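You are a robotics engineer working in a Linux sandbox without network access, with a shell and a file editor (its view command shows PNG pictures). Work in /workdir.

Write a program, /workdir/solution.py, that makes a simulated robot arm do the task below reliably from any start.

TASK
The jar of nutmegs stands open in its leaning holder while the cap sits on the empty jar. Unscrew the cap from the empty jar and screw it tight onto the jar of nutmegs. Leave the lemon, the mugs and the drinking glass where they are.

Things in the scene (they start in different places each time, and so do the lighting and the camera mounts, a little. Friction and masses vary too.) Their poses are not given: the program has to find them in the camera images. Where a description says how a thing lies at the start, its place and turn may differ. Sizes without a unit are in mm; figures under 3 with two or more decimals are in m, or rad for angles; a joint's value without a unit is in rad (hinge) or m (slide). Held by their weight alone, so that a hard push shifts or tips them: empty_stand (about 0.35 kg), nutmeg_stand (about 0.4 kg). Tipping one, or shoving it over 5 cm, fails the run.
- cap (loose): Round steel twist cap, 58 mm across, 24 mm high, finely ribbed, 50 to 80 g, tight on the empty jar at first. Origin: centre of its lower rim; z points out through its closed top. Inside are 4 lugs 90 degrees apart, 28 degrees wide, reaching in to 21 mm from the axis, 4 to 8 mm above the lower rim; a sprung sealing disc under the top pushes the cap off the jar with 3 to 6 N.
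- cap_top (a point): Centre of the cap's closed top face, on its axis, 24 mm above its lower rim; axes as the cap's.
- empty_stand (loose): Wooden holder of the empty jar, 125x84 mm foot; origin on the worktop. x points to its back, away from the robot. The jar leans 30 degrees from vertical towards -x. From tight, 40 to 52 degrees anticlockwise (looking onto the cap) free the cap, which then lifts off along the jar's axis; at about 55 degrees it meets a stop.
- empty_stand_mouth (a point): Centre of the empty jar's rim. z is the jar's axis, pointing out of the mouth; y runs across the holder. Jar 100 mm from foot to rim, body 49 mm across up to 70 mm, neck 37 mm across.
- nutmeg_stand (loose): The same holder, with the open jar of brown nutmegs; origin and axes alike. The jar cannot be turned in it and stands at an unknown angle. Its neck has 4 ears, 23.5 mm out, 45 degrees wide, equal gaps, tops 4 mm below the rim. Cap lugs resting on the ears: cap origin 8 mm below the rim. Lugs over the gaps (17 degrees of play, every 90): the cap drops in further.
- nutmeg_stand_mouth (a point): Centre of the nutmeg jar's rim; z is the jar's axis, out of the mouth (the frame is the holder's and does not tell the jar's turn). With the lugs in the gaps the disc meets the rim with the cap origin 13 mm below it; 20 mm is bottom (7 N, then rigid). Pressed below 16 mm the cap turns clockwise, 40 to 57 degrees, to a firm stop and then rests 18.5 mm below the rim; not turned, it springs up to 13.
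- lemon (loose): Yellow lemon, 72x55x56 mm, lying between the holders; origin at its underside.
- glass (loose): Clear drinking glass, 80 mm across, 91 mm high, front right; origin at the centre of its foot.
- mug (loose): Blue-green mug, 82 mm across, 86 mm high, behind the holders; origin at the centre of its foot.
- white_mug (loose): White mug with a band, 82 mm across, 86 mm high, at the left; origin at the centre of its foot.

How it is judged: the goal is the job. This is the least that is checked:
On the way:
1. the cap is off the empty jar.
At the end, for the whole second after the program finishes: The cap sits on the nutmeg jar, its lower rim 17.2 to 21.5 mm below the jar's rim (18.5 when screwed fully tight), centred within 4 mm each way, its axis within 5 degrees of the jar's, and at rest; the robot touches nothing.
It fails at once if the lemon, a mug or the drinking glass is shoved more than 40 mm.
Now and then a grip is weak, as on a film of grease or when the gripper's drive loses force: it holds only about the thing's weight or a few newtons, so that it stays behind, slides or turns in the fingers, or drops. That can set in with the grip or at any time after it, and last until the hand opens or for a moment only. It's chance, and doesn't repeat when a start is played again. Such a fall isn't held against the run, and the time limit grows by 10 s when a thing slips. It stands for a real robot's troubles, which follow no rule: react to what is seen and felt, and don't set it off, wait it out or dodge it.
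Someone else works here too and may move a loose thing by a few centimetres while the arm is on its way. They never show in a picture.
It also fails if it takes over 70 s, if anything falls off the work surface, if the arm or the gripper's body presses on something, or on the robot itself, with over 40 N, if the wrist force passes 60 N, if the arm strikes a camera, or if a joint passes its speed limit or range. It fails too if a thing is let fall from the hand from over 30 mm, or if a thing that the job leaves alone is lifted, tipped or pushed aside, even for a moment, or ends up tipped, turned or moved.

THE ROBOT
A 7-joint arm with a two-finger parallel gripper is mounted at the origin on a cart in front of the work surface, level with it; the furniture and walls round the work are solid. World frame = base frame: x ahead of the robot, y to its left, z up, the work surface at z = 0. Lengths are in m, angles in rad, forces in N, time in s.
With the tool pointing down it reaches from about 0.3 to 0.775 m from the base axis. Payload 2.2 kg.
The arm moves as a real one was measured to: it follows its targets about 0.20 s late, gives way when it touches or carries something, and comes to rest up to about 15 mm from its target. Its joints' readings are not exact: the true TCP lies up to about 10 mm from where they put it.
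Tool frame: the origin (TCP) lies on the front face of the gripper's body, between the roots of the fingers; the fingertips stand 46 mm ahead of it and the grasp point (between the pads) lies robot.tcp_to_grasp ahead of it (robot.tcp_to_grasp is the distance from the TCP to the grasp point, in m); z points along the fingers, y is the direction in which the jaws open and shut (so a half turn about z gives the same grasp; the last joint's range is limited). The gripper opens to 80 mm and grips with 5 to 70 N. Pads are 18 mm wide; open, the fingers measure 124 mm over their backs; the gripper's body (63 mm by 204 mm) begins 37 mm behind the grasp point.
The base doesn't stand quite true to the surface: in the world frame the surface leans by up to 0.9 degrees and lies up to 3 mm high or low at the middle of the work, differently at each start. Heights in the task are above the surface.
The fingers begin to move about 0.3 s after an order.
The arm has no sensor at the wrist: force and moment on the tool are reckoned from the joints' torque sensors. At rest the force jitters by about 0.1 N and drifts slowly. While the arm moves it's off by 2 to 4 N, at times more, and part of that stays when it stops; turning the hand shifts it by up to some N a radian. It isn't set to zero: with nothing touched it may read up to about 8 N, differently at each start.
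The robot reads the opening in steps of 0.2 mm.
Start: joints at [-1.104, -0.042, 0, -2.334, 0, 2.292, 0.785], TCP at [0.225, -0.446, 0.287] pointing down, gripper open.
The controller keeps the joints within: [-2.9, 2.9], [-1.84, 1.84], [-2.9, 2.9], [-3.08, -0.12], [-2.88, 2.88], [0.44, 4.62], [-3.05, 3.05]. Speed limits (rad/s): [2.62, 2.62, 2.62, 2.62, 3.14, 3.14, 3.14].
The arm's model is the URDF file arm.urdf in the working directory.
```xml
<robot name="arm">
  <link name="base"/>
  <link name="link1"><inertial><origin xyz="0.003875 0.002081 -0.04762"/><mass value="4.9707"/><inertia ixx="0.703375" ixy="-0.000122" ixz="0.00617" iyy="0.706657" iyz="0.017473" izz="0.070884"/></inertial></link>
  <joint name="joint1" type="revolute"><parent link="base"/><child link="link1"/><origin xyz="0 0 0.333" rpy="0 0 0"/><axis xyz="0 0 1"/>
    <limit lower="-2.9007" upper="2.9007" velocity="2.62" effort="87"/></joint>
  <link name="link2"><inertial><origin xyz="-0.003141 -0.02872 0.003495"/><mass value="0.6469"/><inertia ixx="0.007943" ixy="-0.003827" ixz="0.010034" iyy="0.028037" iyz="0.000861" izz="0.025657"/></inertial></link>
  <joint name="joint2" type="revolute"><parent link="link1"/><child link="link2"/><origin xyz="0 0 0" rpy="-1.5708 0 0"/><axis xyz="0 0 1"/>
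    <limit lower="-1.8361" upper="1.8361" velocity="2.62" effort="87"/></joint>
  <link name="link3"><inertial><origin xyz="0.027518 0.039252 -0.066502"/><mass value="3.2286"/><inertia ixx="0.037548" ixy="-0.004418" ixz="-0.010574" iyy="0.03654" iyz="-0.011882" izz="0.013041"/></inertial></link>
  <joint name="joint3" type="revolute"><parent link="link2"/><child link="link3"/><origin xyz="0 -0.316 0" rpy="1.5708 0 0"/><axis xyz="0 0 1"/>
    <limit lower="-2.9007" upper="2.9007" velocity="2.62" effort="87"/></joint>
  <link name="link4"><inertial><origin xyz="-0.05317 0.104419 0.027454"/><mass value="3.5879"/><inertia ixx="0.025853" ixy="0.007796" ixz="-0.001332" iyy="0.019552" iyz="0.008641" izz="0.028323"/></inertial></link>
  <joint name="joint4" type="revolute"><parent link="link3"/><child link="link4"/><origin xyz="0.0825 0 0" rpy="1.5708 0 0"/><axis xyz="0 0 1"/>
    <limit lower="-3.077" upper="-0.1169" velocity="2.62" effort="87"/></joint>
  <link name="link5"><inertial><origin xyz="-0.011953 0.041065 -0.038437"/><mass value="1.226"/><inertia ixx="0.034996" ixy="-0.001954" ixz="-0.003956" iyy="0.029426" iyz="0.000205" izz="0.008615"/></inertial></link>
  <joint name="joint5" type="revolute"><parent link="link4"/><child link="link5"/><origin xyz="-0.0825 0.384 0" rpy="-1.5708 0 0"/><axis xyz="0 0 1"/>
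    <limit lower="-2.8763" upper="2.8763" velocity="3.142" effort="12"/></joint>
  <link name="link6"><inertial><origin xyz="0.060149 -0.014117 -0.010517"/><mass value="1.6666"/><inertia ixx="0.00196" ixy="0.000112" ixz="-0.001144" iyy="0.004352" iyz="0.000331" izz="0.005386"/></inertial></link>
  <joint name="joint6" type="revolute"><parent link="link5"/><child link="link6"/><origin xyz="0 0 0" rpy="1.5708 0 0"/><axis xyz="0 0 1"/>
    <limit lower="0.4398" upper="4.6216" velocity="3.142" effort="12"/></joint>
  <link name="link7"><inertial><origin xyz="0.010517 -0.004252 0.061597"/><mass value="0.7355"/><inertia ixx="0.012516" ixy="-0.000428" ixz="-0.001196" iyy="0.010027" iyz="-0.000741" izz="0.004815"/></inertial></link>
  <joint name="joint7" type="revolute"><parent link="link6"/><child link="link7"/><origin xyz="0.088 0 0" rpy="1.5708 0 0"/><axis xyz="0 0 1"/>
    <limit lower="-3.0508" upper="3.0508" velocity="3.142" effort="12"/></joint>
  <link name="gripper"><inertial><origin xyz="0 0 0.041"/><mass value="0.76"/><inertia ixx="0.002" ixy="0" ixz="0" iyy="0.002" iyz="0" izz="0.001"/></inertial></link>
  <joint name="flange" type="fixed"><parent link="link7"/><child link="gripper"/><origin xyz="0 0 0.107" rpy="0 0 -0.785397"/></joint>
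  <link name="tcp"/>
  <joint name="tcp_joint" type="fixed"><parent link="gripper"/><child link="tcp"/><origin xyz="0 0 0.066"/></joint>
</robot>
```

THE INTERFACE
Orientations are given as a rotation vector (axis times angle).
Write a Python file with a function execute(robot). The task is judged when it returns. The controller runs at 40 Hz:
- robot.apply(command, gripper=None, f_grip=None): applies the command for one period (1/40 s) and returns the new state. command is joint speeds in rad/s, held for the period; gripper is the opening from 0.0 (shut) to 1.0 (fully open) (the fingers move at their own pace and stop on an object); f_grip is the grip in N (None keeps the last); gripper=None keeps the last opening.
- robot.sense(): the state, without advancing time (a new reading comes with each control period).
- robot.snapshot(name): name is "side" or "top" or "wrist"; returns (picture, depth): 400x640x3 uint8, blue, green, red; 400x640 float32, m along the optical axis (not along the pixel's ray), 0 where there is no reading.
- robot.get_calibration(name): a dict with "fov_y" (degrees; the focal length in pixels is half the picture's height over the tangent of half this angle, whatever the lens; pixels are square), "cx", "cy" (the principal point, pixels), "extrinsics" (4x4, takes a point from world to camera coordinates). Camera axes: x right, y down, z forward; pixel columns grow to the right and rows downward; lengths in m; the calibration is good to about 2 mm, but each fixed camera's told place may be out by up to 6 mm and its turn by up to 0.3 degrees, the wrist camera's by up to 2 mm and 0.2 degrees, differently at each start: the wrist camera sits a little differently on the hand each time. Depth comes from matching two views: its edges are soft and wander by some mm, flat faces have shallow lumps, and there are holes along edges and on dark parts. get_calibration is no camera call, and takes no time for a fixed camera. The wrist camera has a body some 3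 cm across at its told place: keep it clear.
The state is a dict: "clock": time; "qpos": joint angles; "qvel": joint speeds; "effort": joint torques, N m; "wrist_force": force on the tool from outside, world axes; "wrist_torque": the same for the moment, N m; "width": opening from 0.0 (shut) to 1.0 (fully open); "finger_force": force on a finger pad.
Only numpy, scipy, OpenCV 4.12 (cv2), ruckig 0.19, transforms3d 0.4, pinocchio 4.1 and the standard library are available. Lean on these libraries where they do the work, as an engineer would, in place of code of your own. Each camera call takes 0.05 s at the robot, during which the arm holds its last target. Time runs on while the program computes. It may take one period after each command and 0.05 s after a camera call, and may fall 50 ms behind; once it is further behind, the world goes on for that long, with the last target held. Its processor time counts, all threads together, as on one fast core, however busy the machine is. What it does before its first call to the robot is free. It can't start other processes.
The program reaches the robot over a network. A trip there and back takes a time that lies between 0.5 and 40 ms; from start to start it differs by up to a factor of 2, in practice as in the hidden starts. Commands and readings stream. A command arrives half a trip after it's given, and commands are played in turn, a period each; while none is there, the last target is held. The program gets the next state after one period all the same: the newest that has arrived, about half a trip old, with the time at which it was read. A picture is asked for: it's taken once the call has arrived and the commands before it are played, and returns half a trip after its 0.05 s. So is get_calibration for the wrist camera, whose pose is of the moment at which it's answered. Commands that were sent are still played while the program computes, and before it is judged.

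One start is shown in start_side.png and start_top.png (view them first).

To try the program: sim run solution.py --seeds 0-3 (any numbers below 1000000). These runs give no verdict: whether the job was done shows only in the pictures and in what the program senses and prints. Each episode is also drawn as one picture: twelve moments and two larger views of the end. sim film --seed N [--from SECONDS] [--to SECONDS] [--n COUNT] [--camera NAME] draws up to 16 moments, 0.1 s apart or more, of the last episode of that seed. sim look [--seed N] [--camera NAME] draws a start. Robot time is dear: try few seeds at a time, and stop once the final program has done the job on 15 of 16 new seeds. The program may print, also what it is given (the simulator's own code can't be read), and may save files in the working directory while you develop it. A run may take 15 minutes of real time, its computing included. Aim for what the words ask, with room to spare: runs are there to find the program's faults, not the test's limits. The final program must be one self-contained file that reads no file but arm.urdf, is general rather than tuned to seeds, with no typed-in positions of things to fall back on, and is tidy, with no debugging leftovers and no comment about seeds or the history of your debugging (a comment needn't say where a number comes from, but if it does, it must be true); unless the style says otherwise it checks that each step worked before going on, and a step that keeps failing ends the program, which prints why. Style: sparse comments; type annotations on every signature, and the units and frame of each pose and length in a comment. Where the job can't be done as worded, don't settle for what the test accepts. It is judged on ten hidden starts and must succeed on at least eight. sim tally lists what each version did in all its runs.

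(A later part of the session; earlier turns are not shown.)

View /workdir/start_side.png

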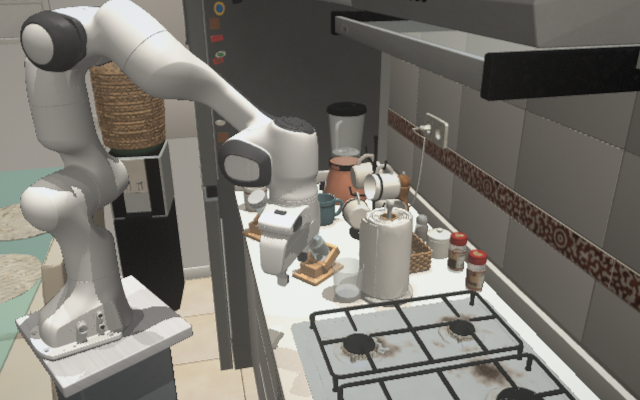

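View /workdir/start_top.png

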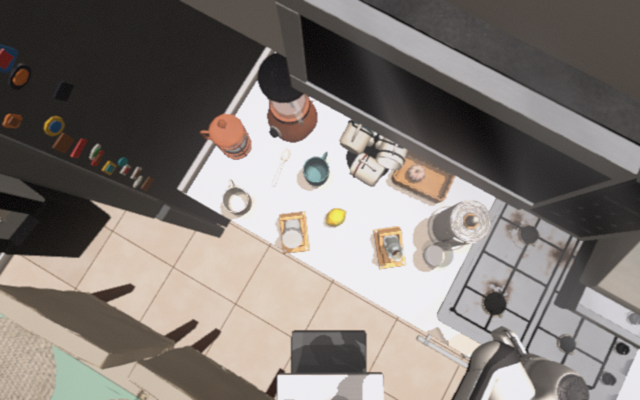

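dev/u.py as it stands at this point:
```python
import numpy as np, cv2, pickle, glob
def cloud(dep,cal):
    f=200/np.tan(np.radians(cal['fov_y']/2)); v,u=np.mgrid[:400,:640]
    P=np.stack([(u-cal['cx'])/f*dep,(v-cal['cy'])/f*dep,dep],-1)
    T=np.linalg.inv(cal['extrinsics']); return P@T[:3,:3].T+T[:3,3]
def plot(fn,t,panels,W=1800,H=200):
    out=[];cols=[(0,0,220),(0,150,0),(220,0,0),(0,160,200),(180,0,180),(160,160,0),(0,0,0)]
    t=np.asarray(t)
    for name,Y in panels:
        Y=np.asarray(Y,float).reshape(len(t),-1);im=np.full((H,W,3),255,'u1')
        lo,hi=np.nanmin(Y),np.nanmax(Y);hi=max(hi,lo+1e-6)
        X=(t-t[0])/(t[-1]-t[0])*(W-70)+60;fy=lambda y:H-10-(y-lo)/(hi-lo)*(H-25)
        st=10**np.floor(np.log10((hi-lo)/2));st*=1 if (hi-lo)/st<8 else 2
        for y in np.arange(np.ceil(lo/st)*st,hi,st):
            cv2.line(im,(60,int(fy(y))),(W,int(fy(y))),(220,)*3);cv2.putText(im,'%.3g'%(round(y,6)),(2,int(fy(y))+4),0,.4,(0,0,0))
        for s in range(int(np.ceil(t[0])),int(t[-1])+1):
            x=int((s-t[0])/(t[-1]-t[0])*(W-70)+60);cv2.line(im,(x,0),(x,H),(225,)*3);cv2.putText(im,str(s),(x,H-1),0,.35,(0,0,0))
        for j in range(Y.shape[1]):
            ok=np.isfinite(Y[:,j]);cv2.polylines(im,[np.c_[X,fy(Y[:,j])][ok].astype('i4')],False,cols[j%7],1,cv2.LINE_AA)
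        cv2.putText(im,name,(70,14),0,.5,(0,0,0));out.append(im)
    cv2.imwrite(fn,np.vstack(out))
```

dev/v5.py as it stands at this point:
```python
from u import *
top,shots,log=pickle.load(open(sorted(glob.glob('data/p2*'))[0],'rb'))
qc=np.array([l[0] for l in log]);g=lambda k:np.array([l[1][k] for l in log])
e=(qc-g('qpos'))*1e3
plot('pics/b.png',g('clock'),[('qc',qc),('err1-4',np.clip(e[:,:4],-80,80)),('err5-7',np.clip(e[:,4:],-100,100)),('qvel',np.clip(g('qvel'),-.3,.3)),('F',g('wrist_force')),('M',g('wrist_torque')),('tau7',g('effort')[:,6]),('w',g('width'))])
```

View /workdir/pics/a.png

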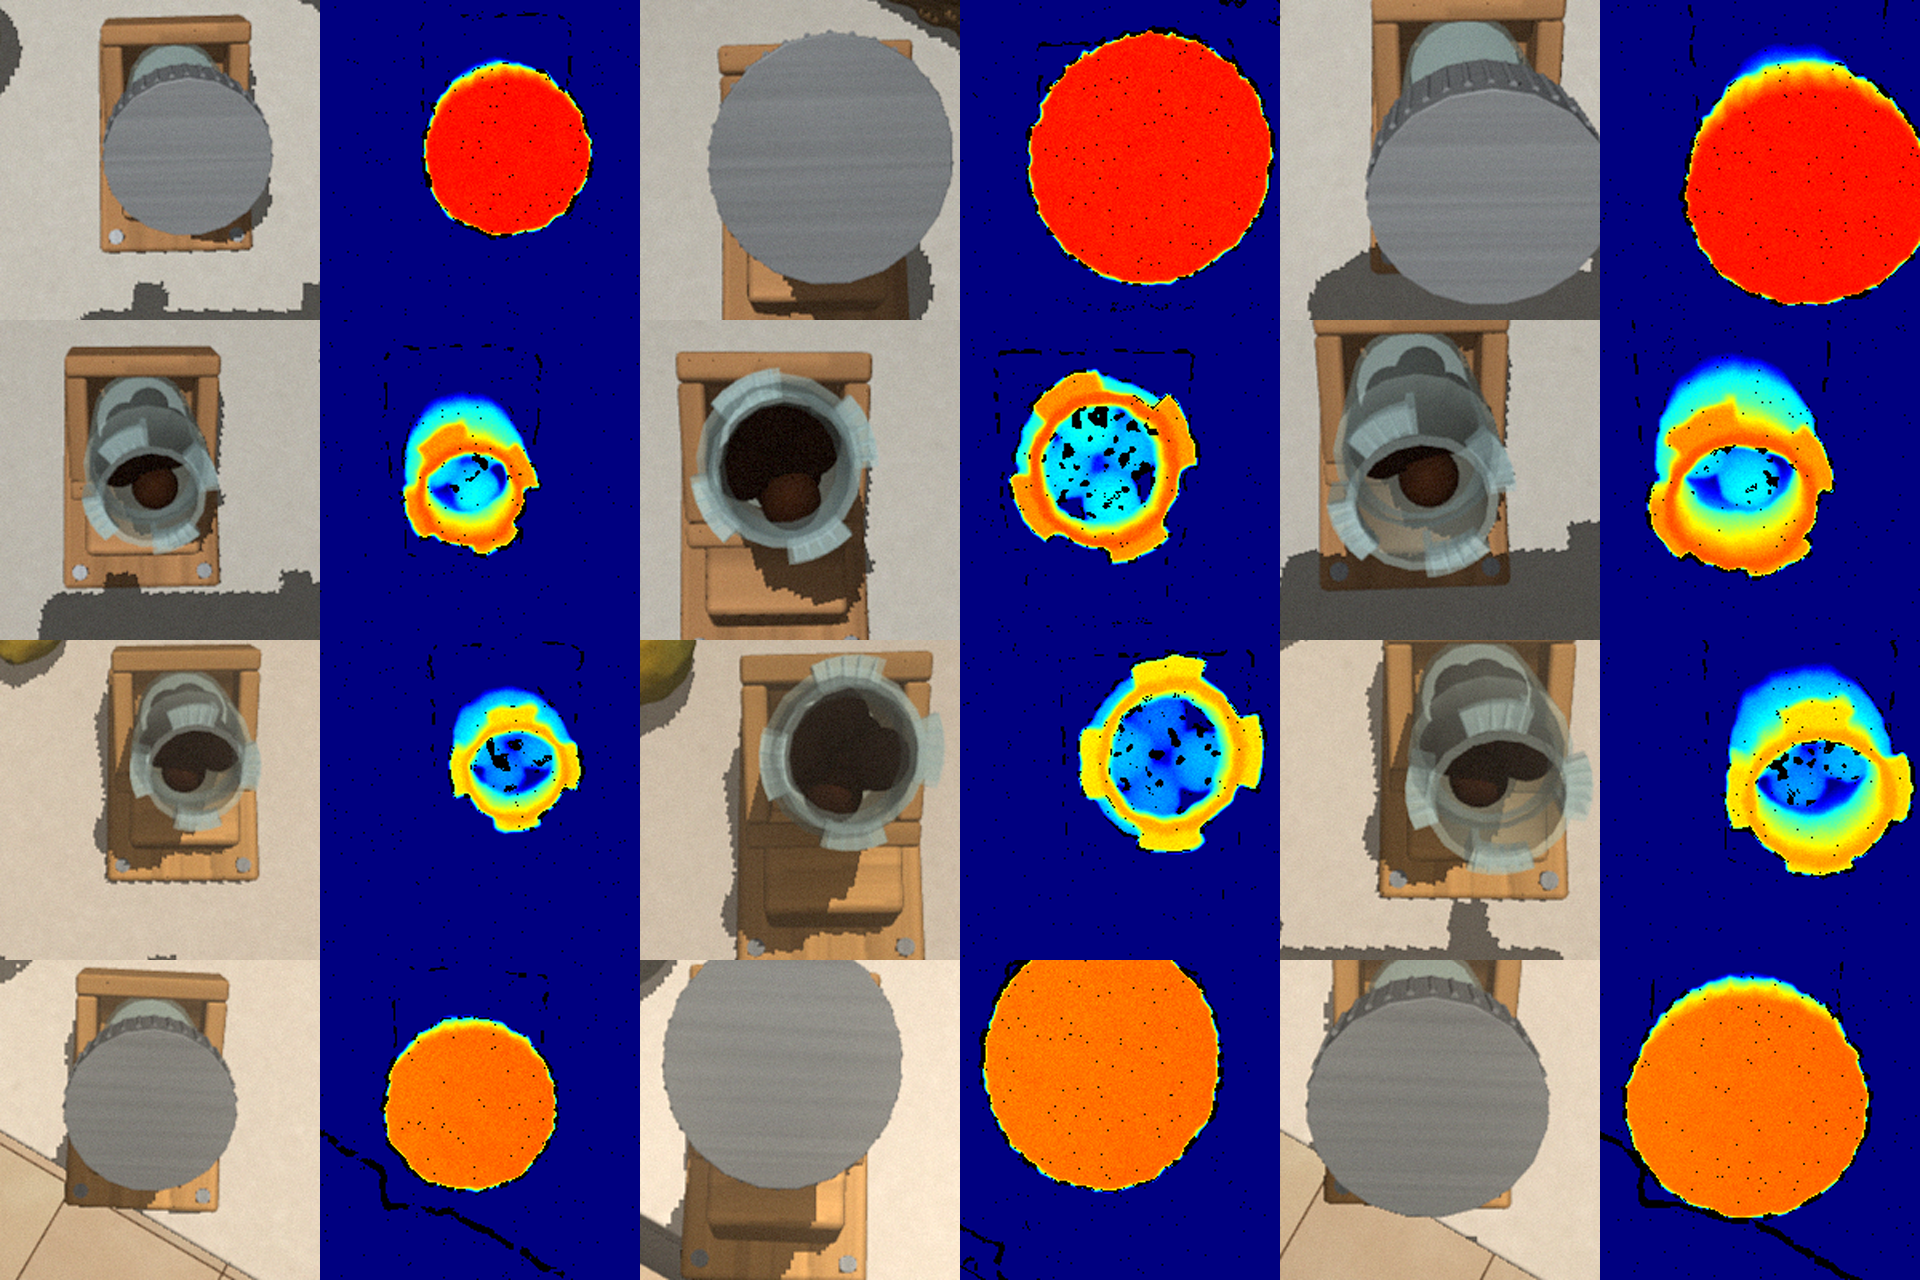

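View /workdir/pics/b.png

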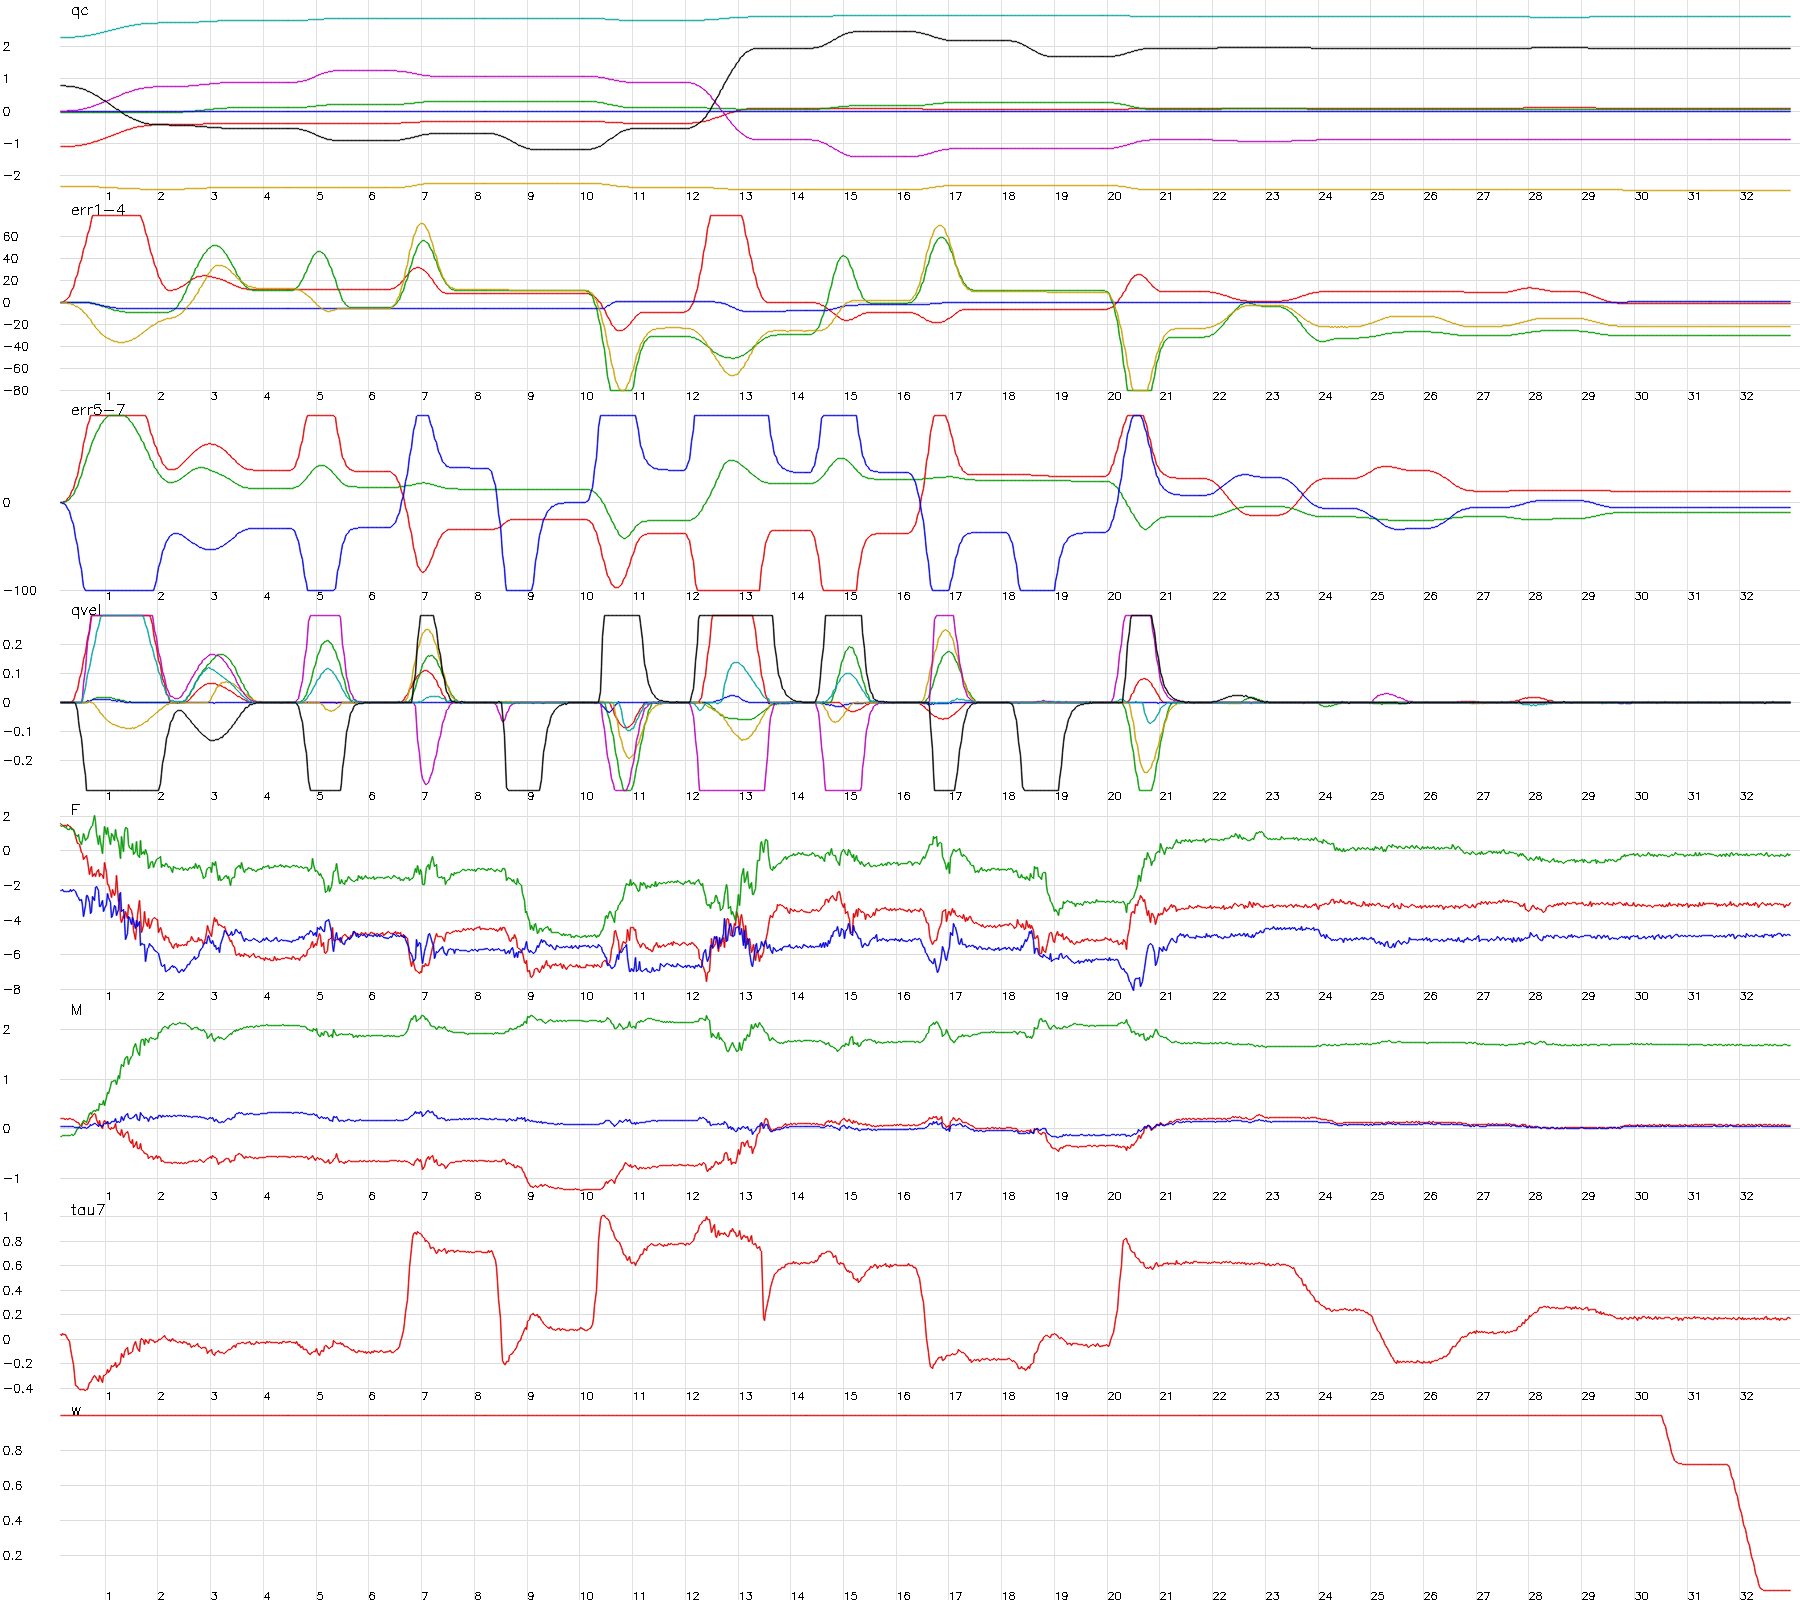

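```bash
cd /workdir; cat > dev/id.py <<'E'
from u import *
import pinocchio as pin
from scipy.optimize import least_squares
np.set_printoptions(precision=3,suppress=True,linewidth=160)
m=pin.buildModelFromUrdf('arm.urdf');D=m.createData()
for f in sorted(glob.glob('data/p2*')):
  top,shots,log=pickle.load(open(f,'rb'))
  qc=np.array([l[0] for l in log]);g=lambda k:np.array([l[1][k] for l in log])
  q,v,tau=g('qpos'),g('qvel'),g('effort')
  G=np.array([pin.computeGeneralizedGravity(m,D,x).copy() for x in q])
  Jt=np.array([pin.computeFrameJacobian(m,D,x,m.getFrameId('tcp'),pin.LOCAL_WORLD_ALIGNED).copy() for x in q])
  W=np.c_[g('wrist_force'),g('wrist_torque')]
  y=tau-G+np.einsum('nij,ni->nj',Jt,W)
  for fr in('gripper','tcp'):
   J=np.array([pin.computeFrameJacobian(m,D,x,m.getFrameId(fr),pin.LOCAL_WORLD_ALIGNED).copy() for x in q])
   for lag in (0,1,2,3):
    e=np.roll(qc,lag,0)-q
    ok=(np.abs(v).max(1)<.1);ok[:5]=0
    def pred(p):
        return p[:7]*e+np.einsum('nij,ni->nj',J,np.repeat(p[7:9],3)*np.einsum('nij,nj->ni',J,e)-np.repeat(p[9:11],3)*np.einsum('nij,nj->ni',J,v))-p[11:18]*v+p[18:25]
    r=least_squares(lambda p:(pred(p)-y)[ok].ravel(),np.ones(25))
    print(fr,lag,r.x[:18],np.std(r.fun.reshape(-1,7),0))
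    if fr=='gripper' and lag==2: best=r.x;P=pred(best)
  plot('pics/b.png',g('clock'),[('j%d'%(j+1),np.c_[np.clip(P[:,j],-4,4),np.clip(y[:,j],-4,4),np.clip(v[:,j]*20,-1,1)]) for j in range(7)])
E
python3 dev/id.py
```

View /workdir/pics/b.png

```text
gripper 0 [ 49.821  37.308  73.754  25.37   36.516  33.931   8.376 277.968  11.372  68.805   2.312  18.011   5.246  -6.13    5.167  13.127  13.092   0.599] [0.173 0.206 0.171 0.227 0.308 0.189 0.132]
gripper 1 [ 47.656  35.216  73.878  24.647  37.26   33.078   9.126 329.281  13.942  70.017   2.443  13.944   5.056  -4.765   5.3    11.759  11.844   1.254] [0.131 0.166 0.141 0.19  0.272 0.184 0.094]
gripper 2 [ 45.77   33.614  73.982  24.296  37.558  32.462   9.585 366.319  15.759  63.106   2.267   9.942   5.343  -2.158   5.455  10.118  10.597   1.603] [0.095 0.138 0.116 0.161 0.251 0.181 0.055]
gripper 3 [ 44.407  32.677  73.987  24.374  37.562  32.202   9.77  386.96   16.633  50.169   1.858   6.253   5.975   1.195   5.538   8.445   9.448   1.658] [0.075 0.125 0.102 0.146 0.247 0.181 0.025]
tcp 0 [ 59.756  41.549  65.922  22.832  36.896  33.745   9.066 243.466   7.41   53.337   0.979  22.795   6.756  -8.279   5.479  13.001  12.87    0.736] [0.183 0.2   0.194 0.227 0.324 0.184 0.13 ]
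tcp 1 [ 59.245  40.155  64.44   21.802  37.777  33.208   9.915 287.059   8.729  55.034   0.841  18.571   6.473  -7.643   5.581  11.776  11.833   1.312] [0.148 0.162 0.171 0.191 0.292 0.179 0.096]
tcp 2 [ 58.495  39.034  63.322  21.229  38.19   32.854  10.439 318.58    9.598  50.158   0.566  14.089   6.497  -5.761   5.719  10.293  10.794   1.565] [0.122 0.135 0.153 0.165 0.275 0.176 0.066]
tcp 3 [ 57.715  38.315  62.568  21.135  38.263  32.737  10.663 336.858   9.959  40.39    0.211   9.716   6.747  -3.034   5.809   8.754   9.817   1.539] [0.109 0.125 0.142 0.15  0.272 0.176 0.048]
gripper 0 [ 53.458  37.945  37.025  25.98   34.37   28.725   8.402 261.113  11.749  64.41    2.335  21.863   5.181 -19.617   5.935   8.604  21.552   0.474] [0.167 0.189 0.145 0.178 0.232 0.183 0.13 ]
gripper 1 [ 51.744  36.415  37.192  24.458  35.302  27.732   9.12  306.317  14.477  60.979   2.714  17.098   5.489 -14.73    5.665   7.652  20.791   1.005] [0.124 0.152 0.111 0.147 0.175 0.179 0.092]
gripper 2 [ 50.251  35.296  37.474  23.485  35.723  27.027   9.548 337.39   16.356  50.757   2.747  12.121   6.164 -10.297   5.566   6.391  19.893   1.249] [0.088 0.129 0.081 0.124 0.137 0.176 0.054]
gripper 3 [ 49.121  34.656  37.771  23.125  35.797  26.723   9.708 353.715  17.232  36.512   2.501   7.285   7.013  -6.657   5.556   5.064  19.      1.232] [0.069 0.123 0.064 0.111 0.122 0.176 0.024]
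tcp 0 [ 62.041  41.832  30.59   23.791  34.567  28.598   8.944 228.402   8.105  48.72    1.153  26.431   6.554 -22.188   6.301   8.54   20.595   0.564] [0.175 0.186 0.177 0.177 0.244 0.185 0.127]
tcp 1 [ 61.647  40.904  29.558  22.073  35.583  27.934   9.734 266.571   9.659  46.882   1.254  21.21    6.709 -17.686   5.976   7.677  19.974   1.032] [0.14  0.151 0.155 0.149 0.192 0.182 0.092]
tcp 2 [ 61.024  40.191  28.954  20.992  36.071  27.499  10.205 292.529  10.661  39.659   1.171  15.532   7.094 -13.296   5.812   6.508  19.267   1.198] [0.115 0.129 0.14  0.13  0.158 0.181 0.059]
tcp 3 [ 60.32   39.738  28.702  20.551  36.184  27.344  10.391 306.518  11.068  29.212   0.956   9.905   7.577  -9.429   5.737   5.25   18.571   1.117] [0.105 0.123 0.132 0.119 0.145 0.18  0.038]
```

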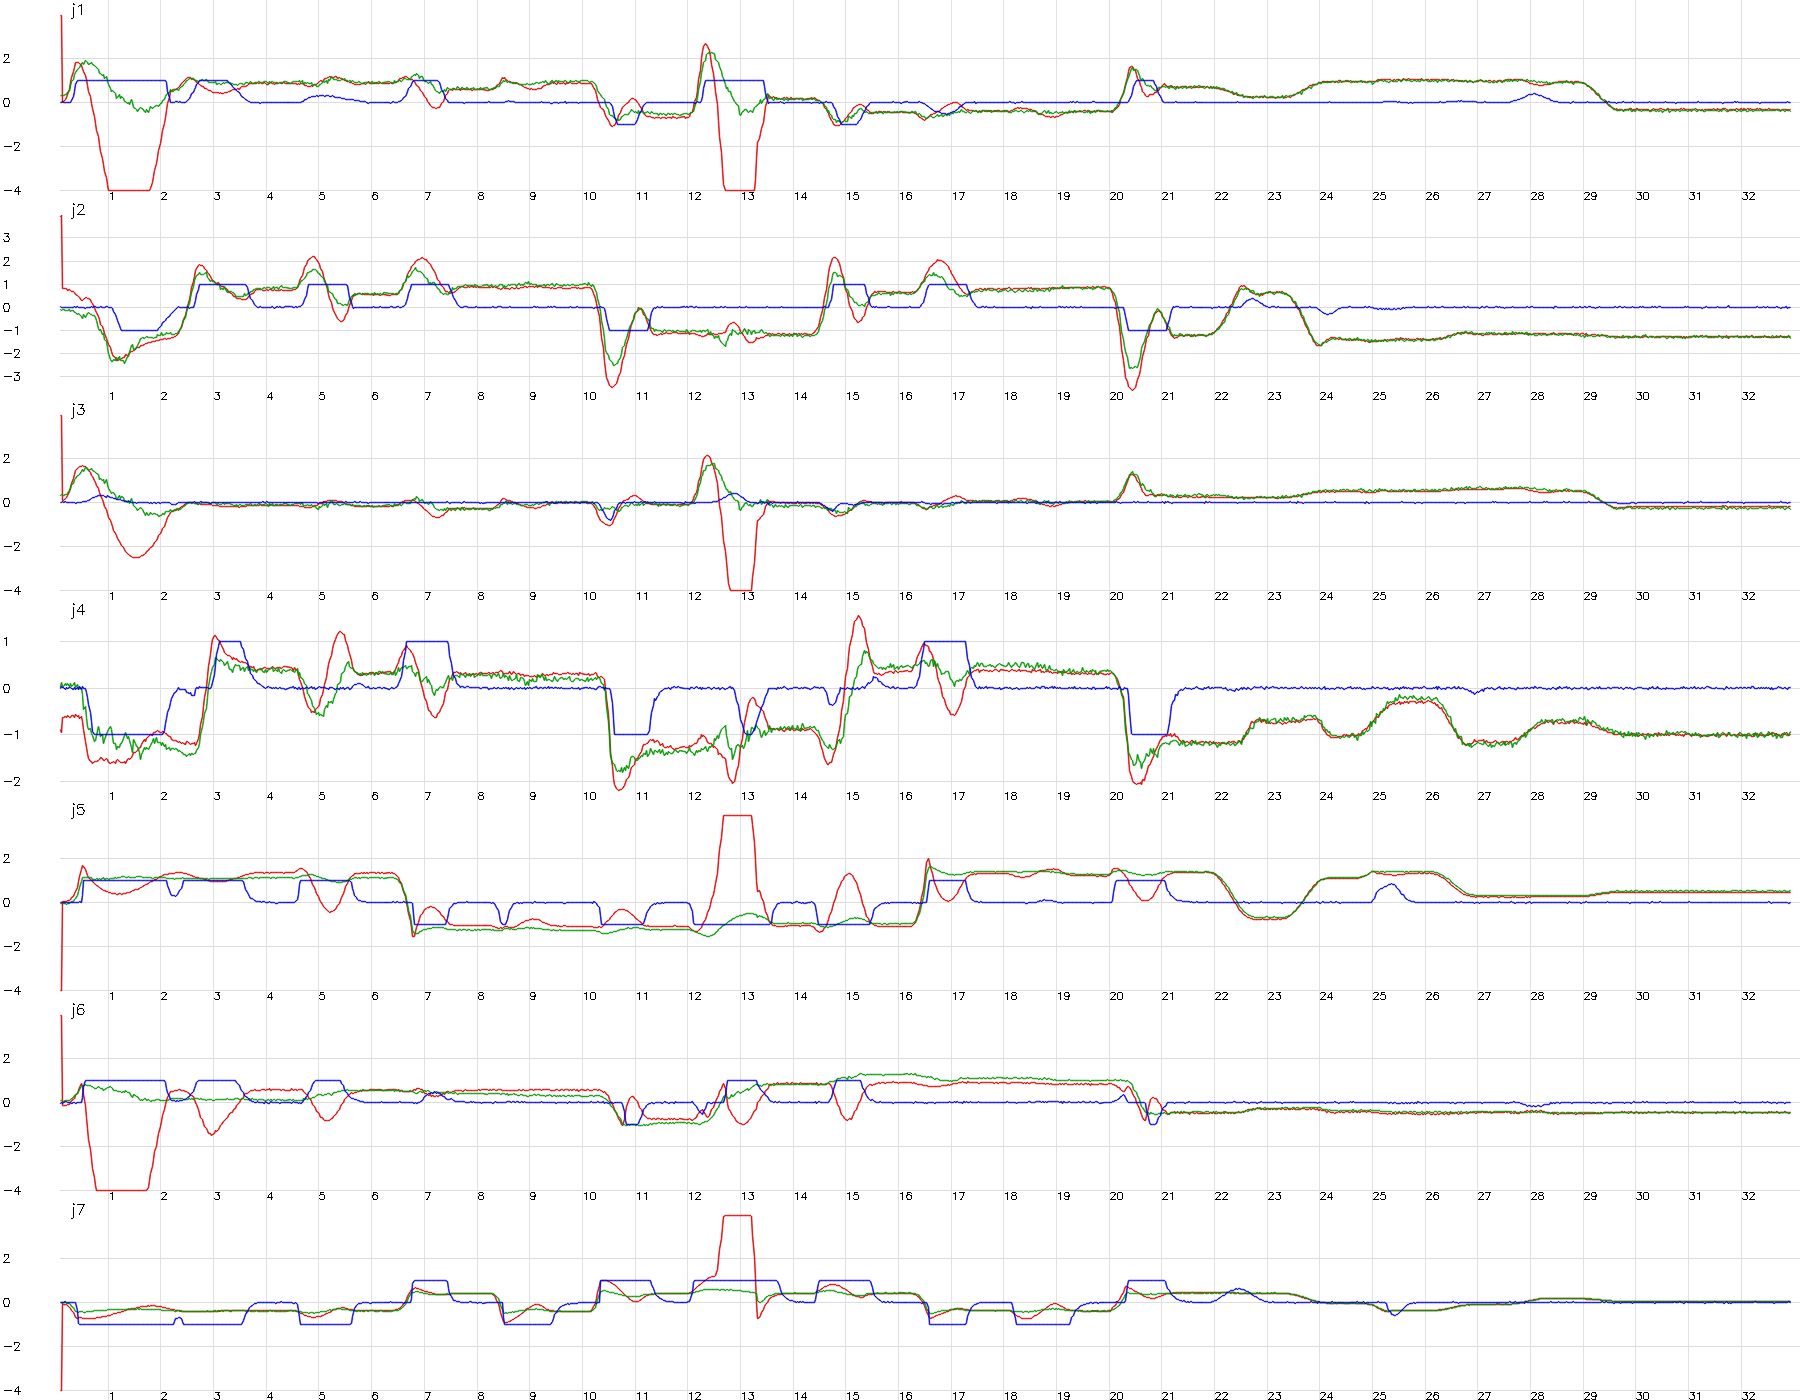

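```bash
cd /workdir; cat > dev/id2.py <<'E'
from u import *
import pinocchio as pin
from scipy.optimize import least_squares
np.set_printoptions(precision=3,suppress=True,linewidth=160)
m=pin.buildModelFromUrdf('arm.urdf');D=m.createData()
Kq=np.diag([40,30,50,25,35,25,10.]);Kx=np.diag([400,400,400,15,15,15.]);Dq=np.diag([4,6,5,5,3,2,1.]);Dx=np.diag([37,37,37,2,2,2.])
for f in sorted(glob.glob('data/p2*')):
  top,shots,log=pickle.load(open(f,'rb'))
  qc=np.array([l[0] for l in log]);g=lambda k:np.array([l[1][k] for l in log])
  q,v,tau=g('qpos'),g('qvel'),g('effort')
  a=np.gradient(v,axis=0)*40
  I=np.array([pin.rnea(m,D,x,b,c)-pin.computeGeneralizedGravity(m,m.createData(),x) for x,b,c in zip(q,v,a)])
  J=np.array([pin.computeFrameJacobian(m,D,x,m.getFrameId('gripper'),pin.LOCAL_WORLD_ALIGNED).copy() for x in q])
  K=Kq+J.transpose(0,2,1)@Kx@J;B=Dq+J.transpose(0,2,1)@Dx@J
  n=np.arange(len(q))
  for lag in np.arange(2,5,.25):
    e=np.array([np.interp(n-lag,n,qc[:,j]) for j in range(7)]).T-q
    y=(K@e[...,None]-B@v[...,None])[...,0]-I
    R=[]
    for j in range(7):
        ok=abs(v[:,j])>.008
        A=np.c_[np.sign(v[ok,j]),np.ones(ok.sum()),v[ok,j],a[ok,j]]
        p=np.linalg.lstsq(A,y[ok,j],rcond=None)[0];R.append(np.r_[p,np.std(A@p-y[ok,j])])
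    R=np.array(R);print(lag,R[:,4])
    if lag==2 or R[:,4].sum()<b[:,4].sum():b=R;Y=y
  print(b.T)
  plot('pics/b.png',g('clock'),[('j%d'%(j+1),np.c_[np.clip(Y[:,j],-2.5,2.5),np.clip(v[:,j]*20,-1,1)]) for j in range(7)])
  for s in shots[-2:]: print(s[1][1][s[1][1]>0].min(), s[1][1][310:400:10,320])
E
python3 dev/id2.py
```

```text
2.0 [0.889 0.222 1.389 0.258 0.576 0.142 1.123]
2.25 [0.892 0.187 1.364 0.213 0.577 0.133 1.13 ]
2.5 [0.895 0.158 1.339 0.174 0.579 0.126 1.137]
2.75 [0.9   0.139 1.315 0.146 0.583 0.121 1.146]
3.0 [0.907 0.133 1.293 0.134 0.589 0.117 1.155]
3.25 [0.916 0.142 1.281 0.143 0.596 0.115 1.164]
3.5 [0.925 0.163 1.27  0.17  0.604 0.115 1.175]
3.75 [0.936 0.193 1.261 0.209 0.614 0.116 1.186]
4.0 [0.948 0.228 1.253 0.254 0.625 0.12  1.198]
4.25 [0.962 0.265 1.255 0.303 0.637 0.125 1.209]
4.5 [0.976 0.305 1.259 0.354 0.65  0.132 1.222]
4.75 [0.992 0.346 1.264 0.406 0.664 0.14  1.235]
[[  0.871   1.198   0.911   0.923   1.549   0.603  -0.17 ]
 [ -0.002  -1.14   -1.014   0.262   0.169   0.176   0.26 ]
 [ -1.819   1.756 -87.02    0.485  -0.957   0.204   2.287]
 [  0.697   0.161   2.707   0.187   0.282   0.056   0.053]
 [  0.907   0.133   1.293   0.134   0.589   0.117   1.155]]
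0.07150289 [0.299 0.297 0.298 0.    1.143 1.144 1.138 1.13  1.126]
0.071174845 [0.103 0.098 0.094 0.093 0.094 0.095 0.096 0.097 0.   ]
2.0 [0.563 0.195 1.258 0.182 0.418 0.135 0.724]
2.25 [0.569 0.155 1.179 0.142 0.416 0.128 0.728]
2.5 [0.579 0.116 1.1   0.106 0.417 0.122 0.733]
2.75 [0.591 0.082 1.023 0.076 0.42  0.117 0.739]
3.0 [0.605 0.06  0.947 0.066 0.426 0.114 0.746]
3.25 [0.624 0.066 0.883 0.081 0.433 0.112 0.755]
3.5 [0.644 0.094 0.822 0.112 0.443 0.111 0.765]
3.75 [0.666 0.13  0.765 0.15  0.455 0.112 0.776]
4.0 [0.689 0.17  0.711 0.189 0.469 0.115 0.788]
4.25 [0.715 0.211 0.673 0.23  0.484 0.119 0.801]
4.5 [0.743 0.252 0.64  0.271 0.501 0.124 0.816]
4.75 [0.771 0.294 0.615 0.313 0.52  0.13  0.831]
[[  0.739   1.092   0.242   0.86    1.445   0.595   0.055]
 [  0.028  -1.092  -0.763   0.219   0.133   0.173   0.188]
 [ -0.81    1.631 -28.474   0.795  -0.475   0.205   1.386]
 [  0.2     0.081   0.8     0.118   0.129   0.039   0.043]
 [  0.624   0.066   0.883   0.081   0.433   0.112   0.755]]
0.0714232 [1.174 1.163 1.162 1.153 1.15  1.144 1.141 1.118 0.   ]
0.07119083 [0.101 0.098 0.094 0.094 0.094 0.    0.097 0.099 1.078]
```

```bash
cd /workdir; sed -i 's/ok=abs(v\[:,j\])>.008/ok=(abs(v[:,j])>.005)\&(abs(v).max(1)<.4)/; s/A=np.c_\[np.sign(v\[ok,j\]),np.ones(ok.sum()),v\[ok,j\],a\[ok,j\]\]/A=np.c_[np.sign(v[ok,j]),np.ones(ok.sum()),v[ok,j]*(j!=2),a[ok,j]*(j!=2)]/' dev/id2.py; python3 dev/id2.py
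```

View /workdir/pics/b.png

```text
2.0 [0.134 0.173 0.265 0.137 0.07  0.122 0.067]
2.25 [0.122 0.14  0.232 0.108 0.053 0.119 0.053]
2.5 [0.115 0.11  0.201 0.082 0.036 0.116 0.04 ]
2.75 [0.112 0.087 0.173 0.06  0.021 0.113 0.027]
3.0 [0.114 0.076 0.149 0.05  0.013 0.111 0.017]
3.25 [0.121 0.084 0.133 0.058 0.021 0.109 0.017]
3.5 [0.13  0.104 0.125 0.078 0.035 0.108 0.025]
3.75 [0.142 0.132 0.126 0.103 0.05  0.107 0.037]
4.0 [0.157 0.164 0.135 0.131 0.065 0.107 0.05 ]
4.25 [0.171 0.196 0.151 0.16  0.08  0.107 0.062]
4.5 [0.185 0.229 0.171 0.189 0.095 0.108 0.075]
4.75 [0.201 0.263 0.194 0.218 0.11  0.109 0.087]
[[ 0.744  1.162  0.462  0.904  1.197  0.566  0.404]
 [ 0.029 -1.124 -0.002  0.25   0.097  0.207  0.089]
 [-0.07   1.982  0.     0.699  0.73  -0.536  0.287]
 [ 0.089  0.173  0.     0.151  0.065  0.041  0.049]
 [ 0.114  0.076  0.149  0.05   0.013  0.111  0.017]]
0.07150289 [0.299 0.297 0.298 0.    1.143 1.144 1.138 1.13  1.126]
0.071174845 [0.103 0.098 0.094 0.093 0.094 0.095 0.096 0.097 0.   ]
2.0 [0.121 0.134 0.242 0.111 0.061 0.113 0.064]
2.25 [0.111 0.107 0.205 0.089 0.046 0.109 0.051]
2.5 [0.104 0.082 0.168 0.069 0.031 0.105 0.039]
2.75 [0.103 0.063 0.131 0.054 0.018 0.102 0.027]
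3.0 [0.106 0.057 0.095 0.049 0.011 0.099 0.018]
3.25 [0.111 0.066 0.065 0.055 0.018 0.097 0.014]
3.5 [0.119 0.085 0.041 0.069 0.03  0.095 0.018]
3.75 [0.13  0.109 0.036 0.088 0.042 0.094 0.027]
4.0 [0.142 0.135 0.057 0.109 0.056 0.093 0.038]
4.25 [0.154 0.162 0.082 0.13  0.068 0.092 0.048]
4.5 [0.166 0.189 0.109 0.152 0.08  0.092 0.058]
4.75 [0.179 0.216 0.137 0.174 0.092 0.093 0.068]
[[ 0.725  1.111  0.305  0.883  1.194  0.542  0.404]
 [ 0.102 -1.097 -0.128  0.235  0.095  0.188  0.09 ]
 [-0.646  1.544  0.     0.362  0.496  0.033  0.183]
 [-0.039  0.082  0.     0.047  0.042  0.029  0.037]
 [ 0.111  0.066  0.065  0.055  0.018  0.097  0.014]]
0.0714232 [1.174 1.163 1.162 1.153 1.15  1.144 1.141 1.118 0.   ]
0.07119083 [0.101 0.098 0.094 0.094 0.094 0.    0.097 0.099 1.078]
```

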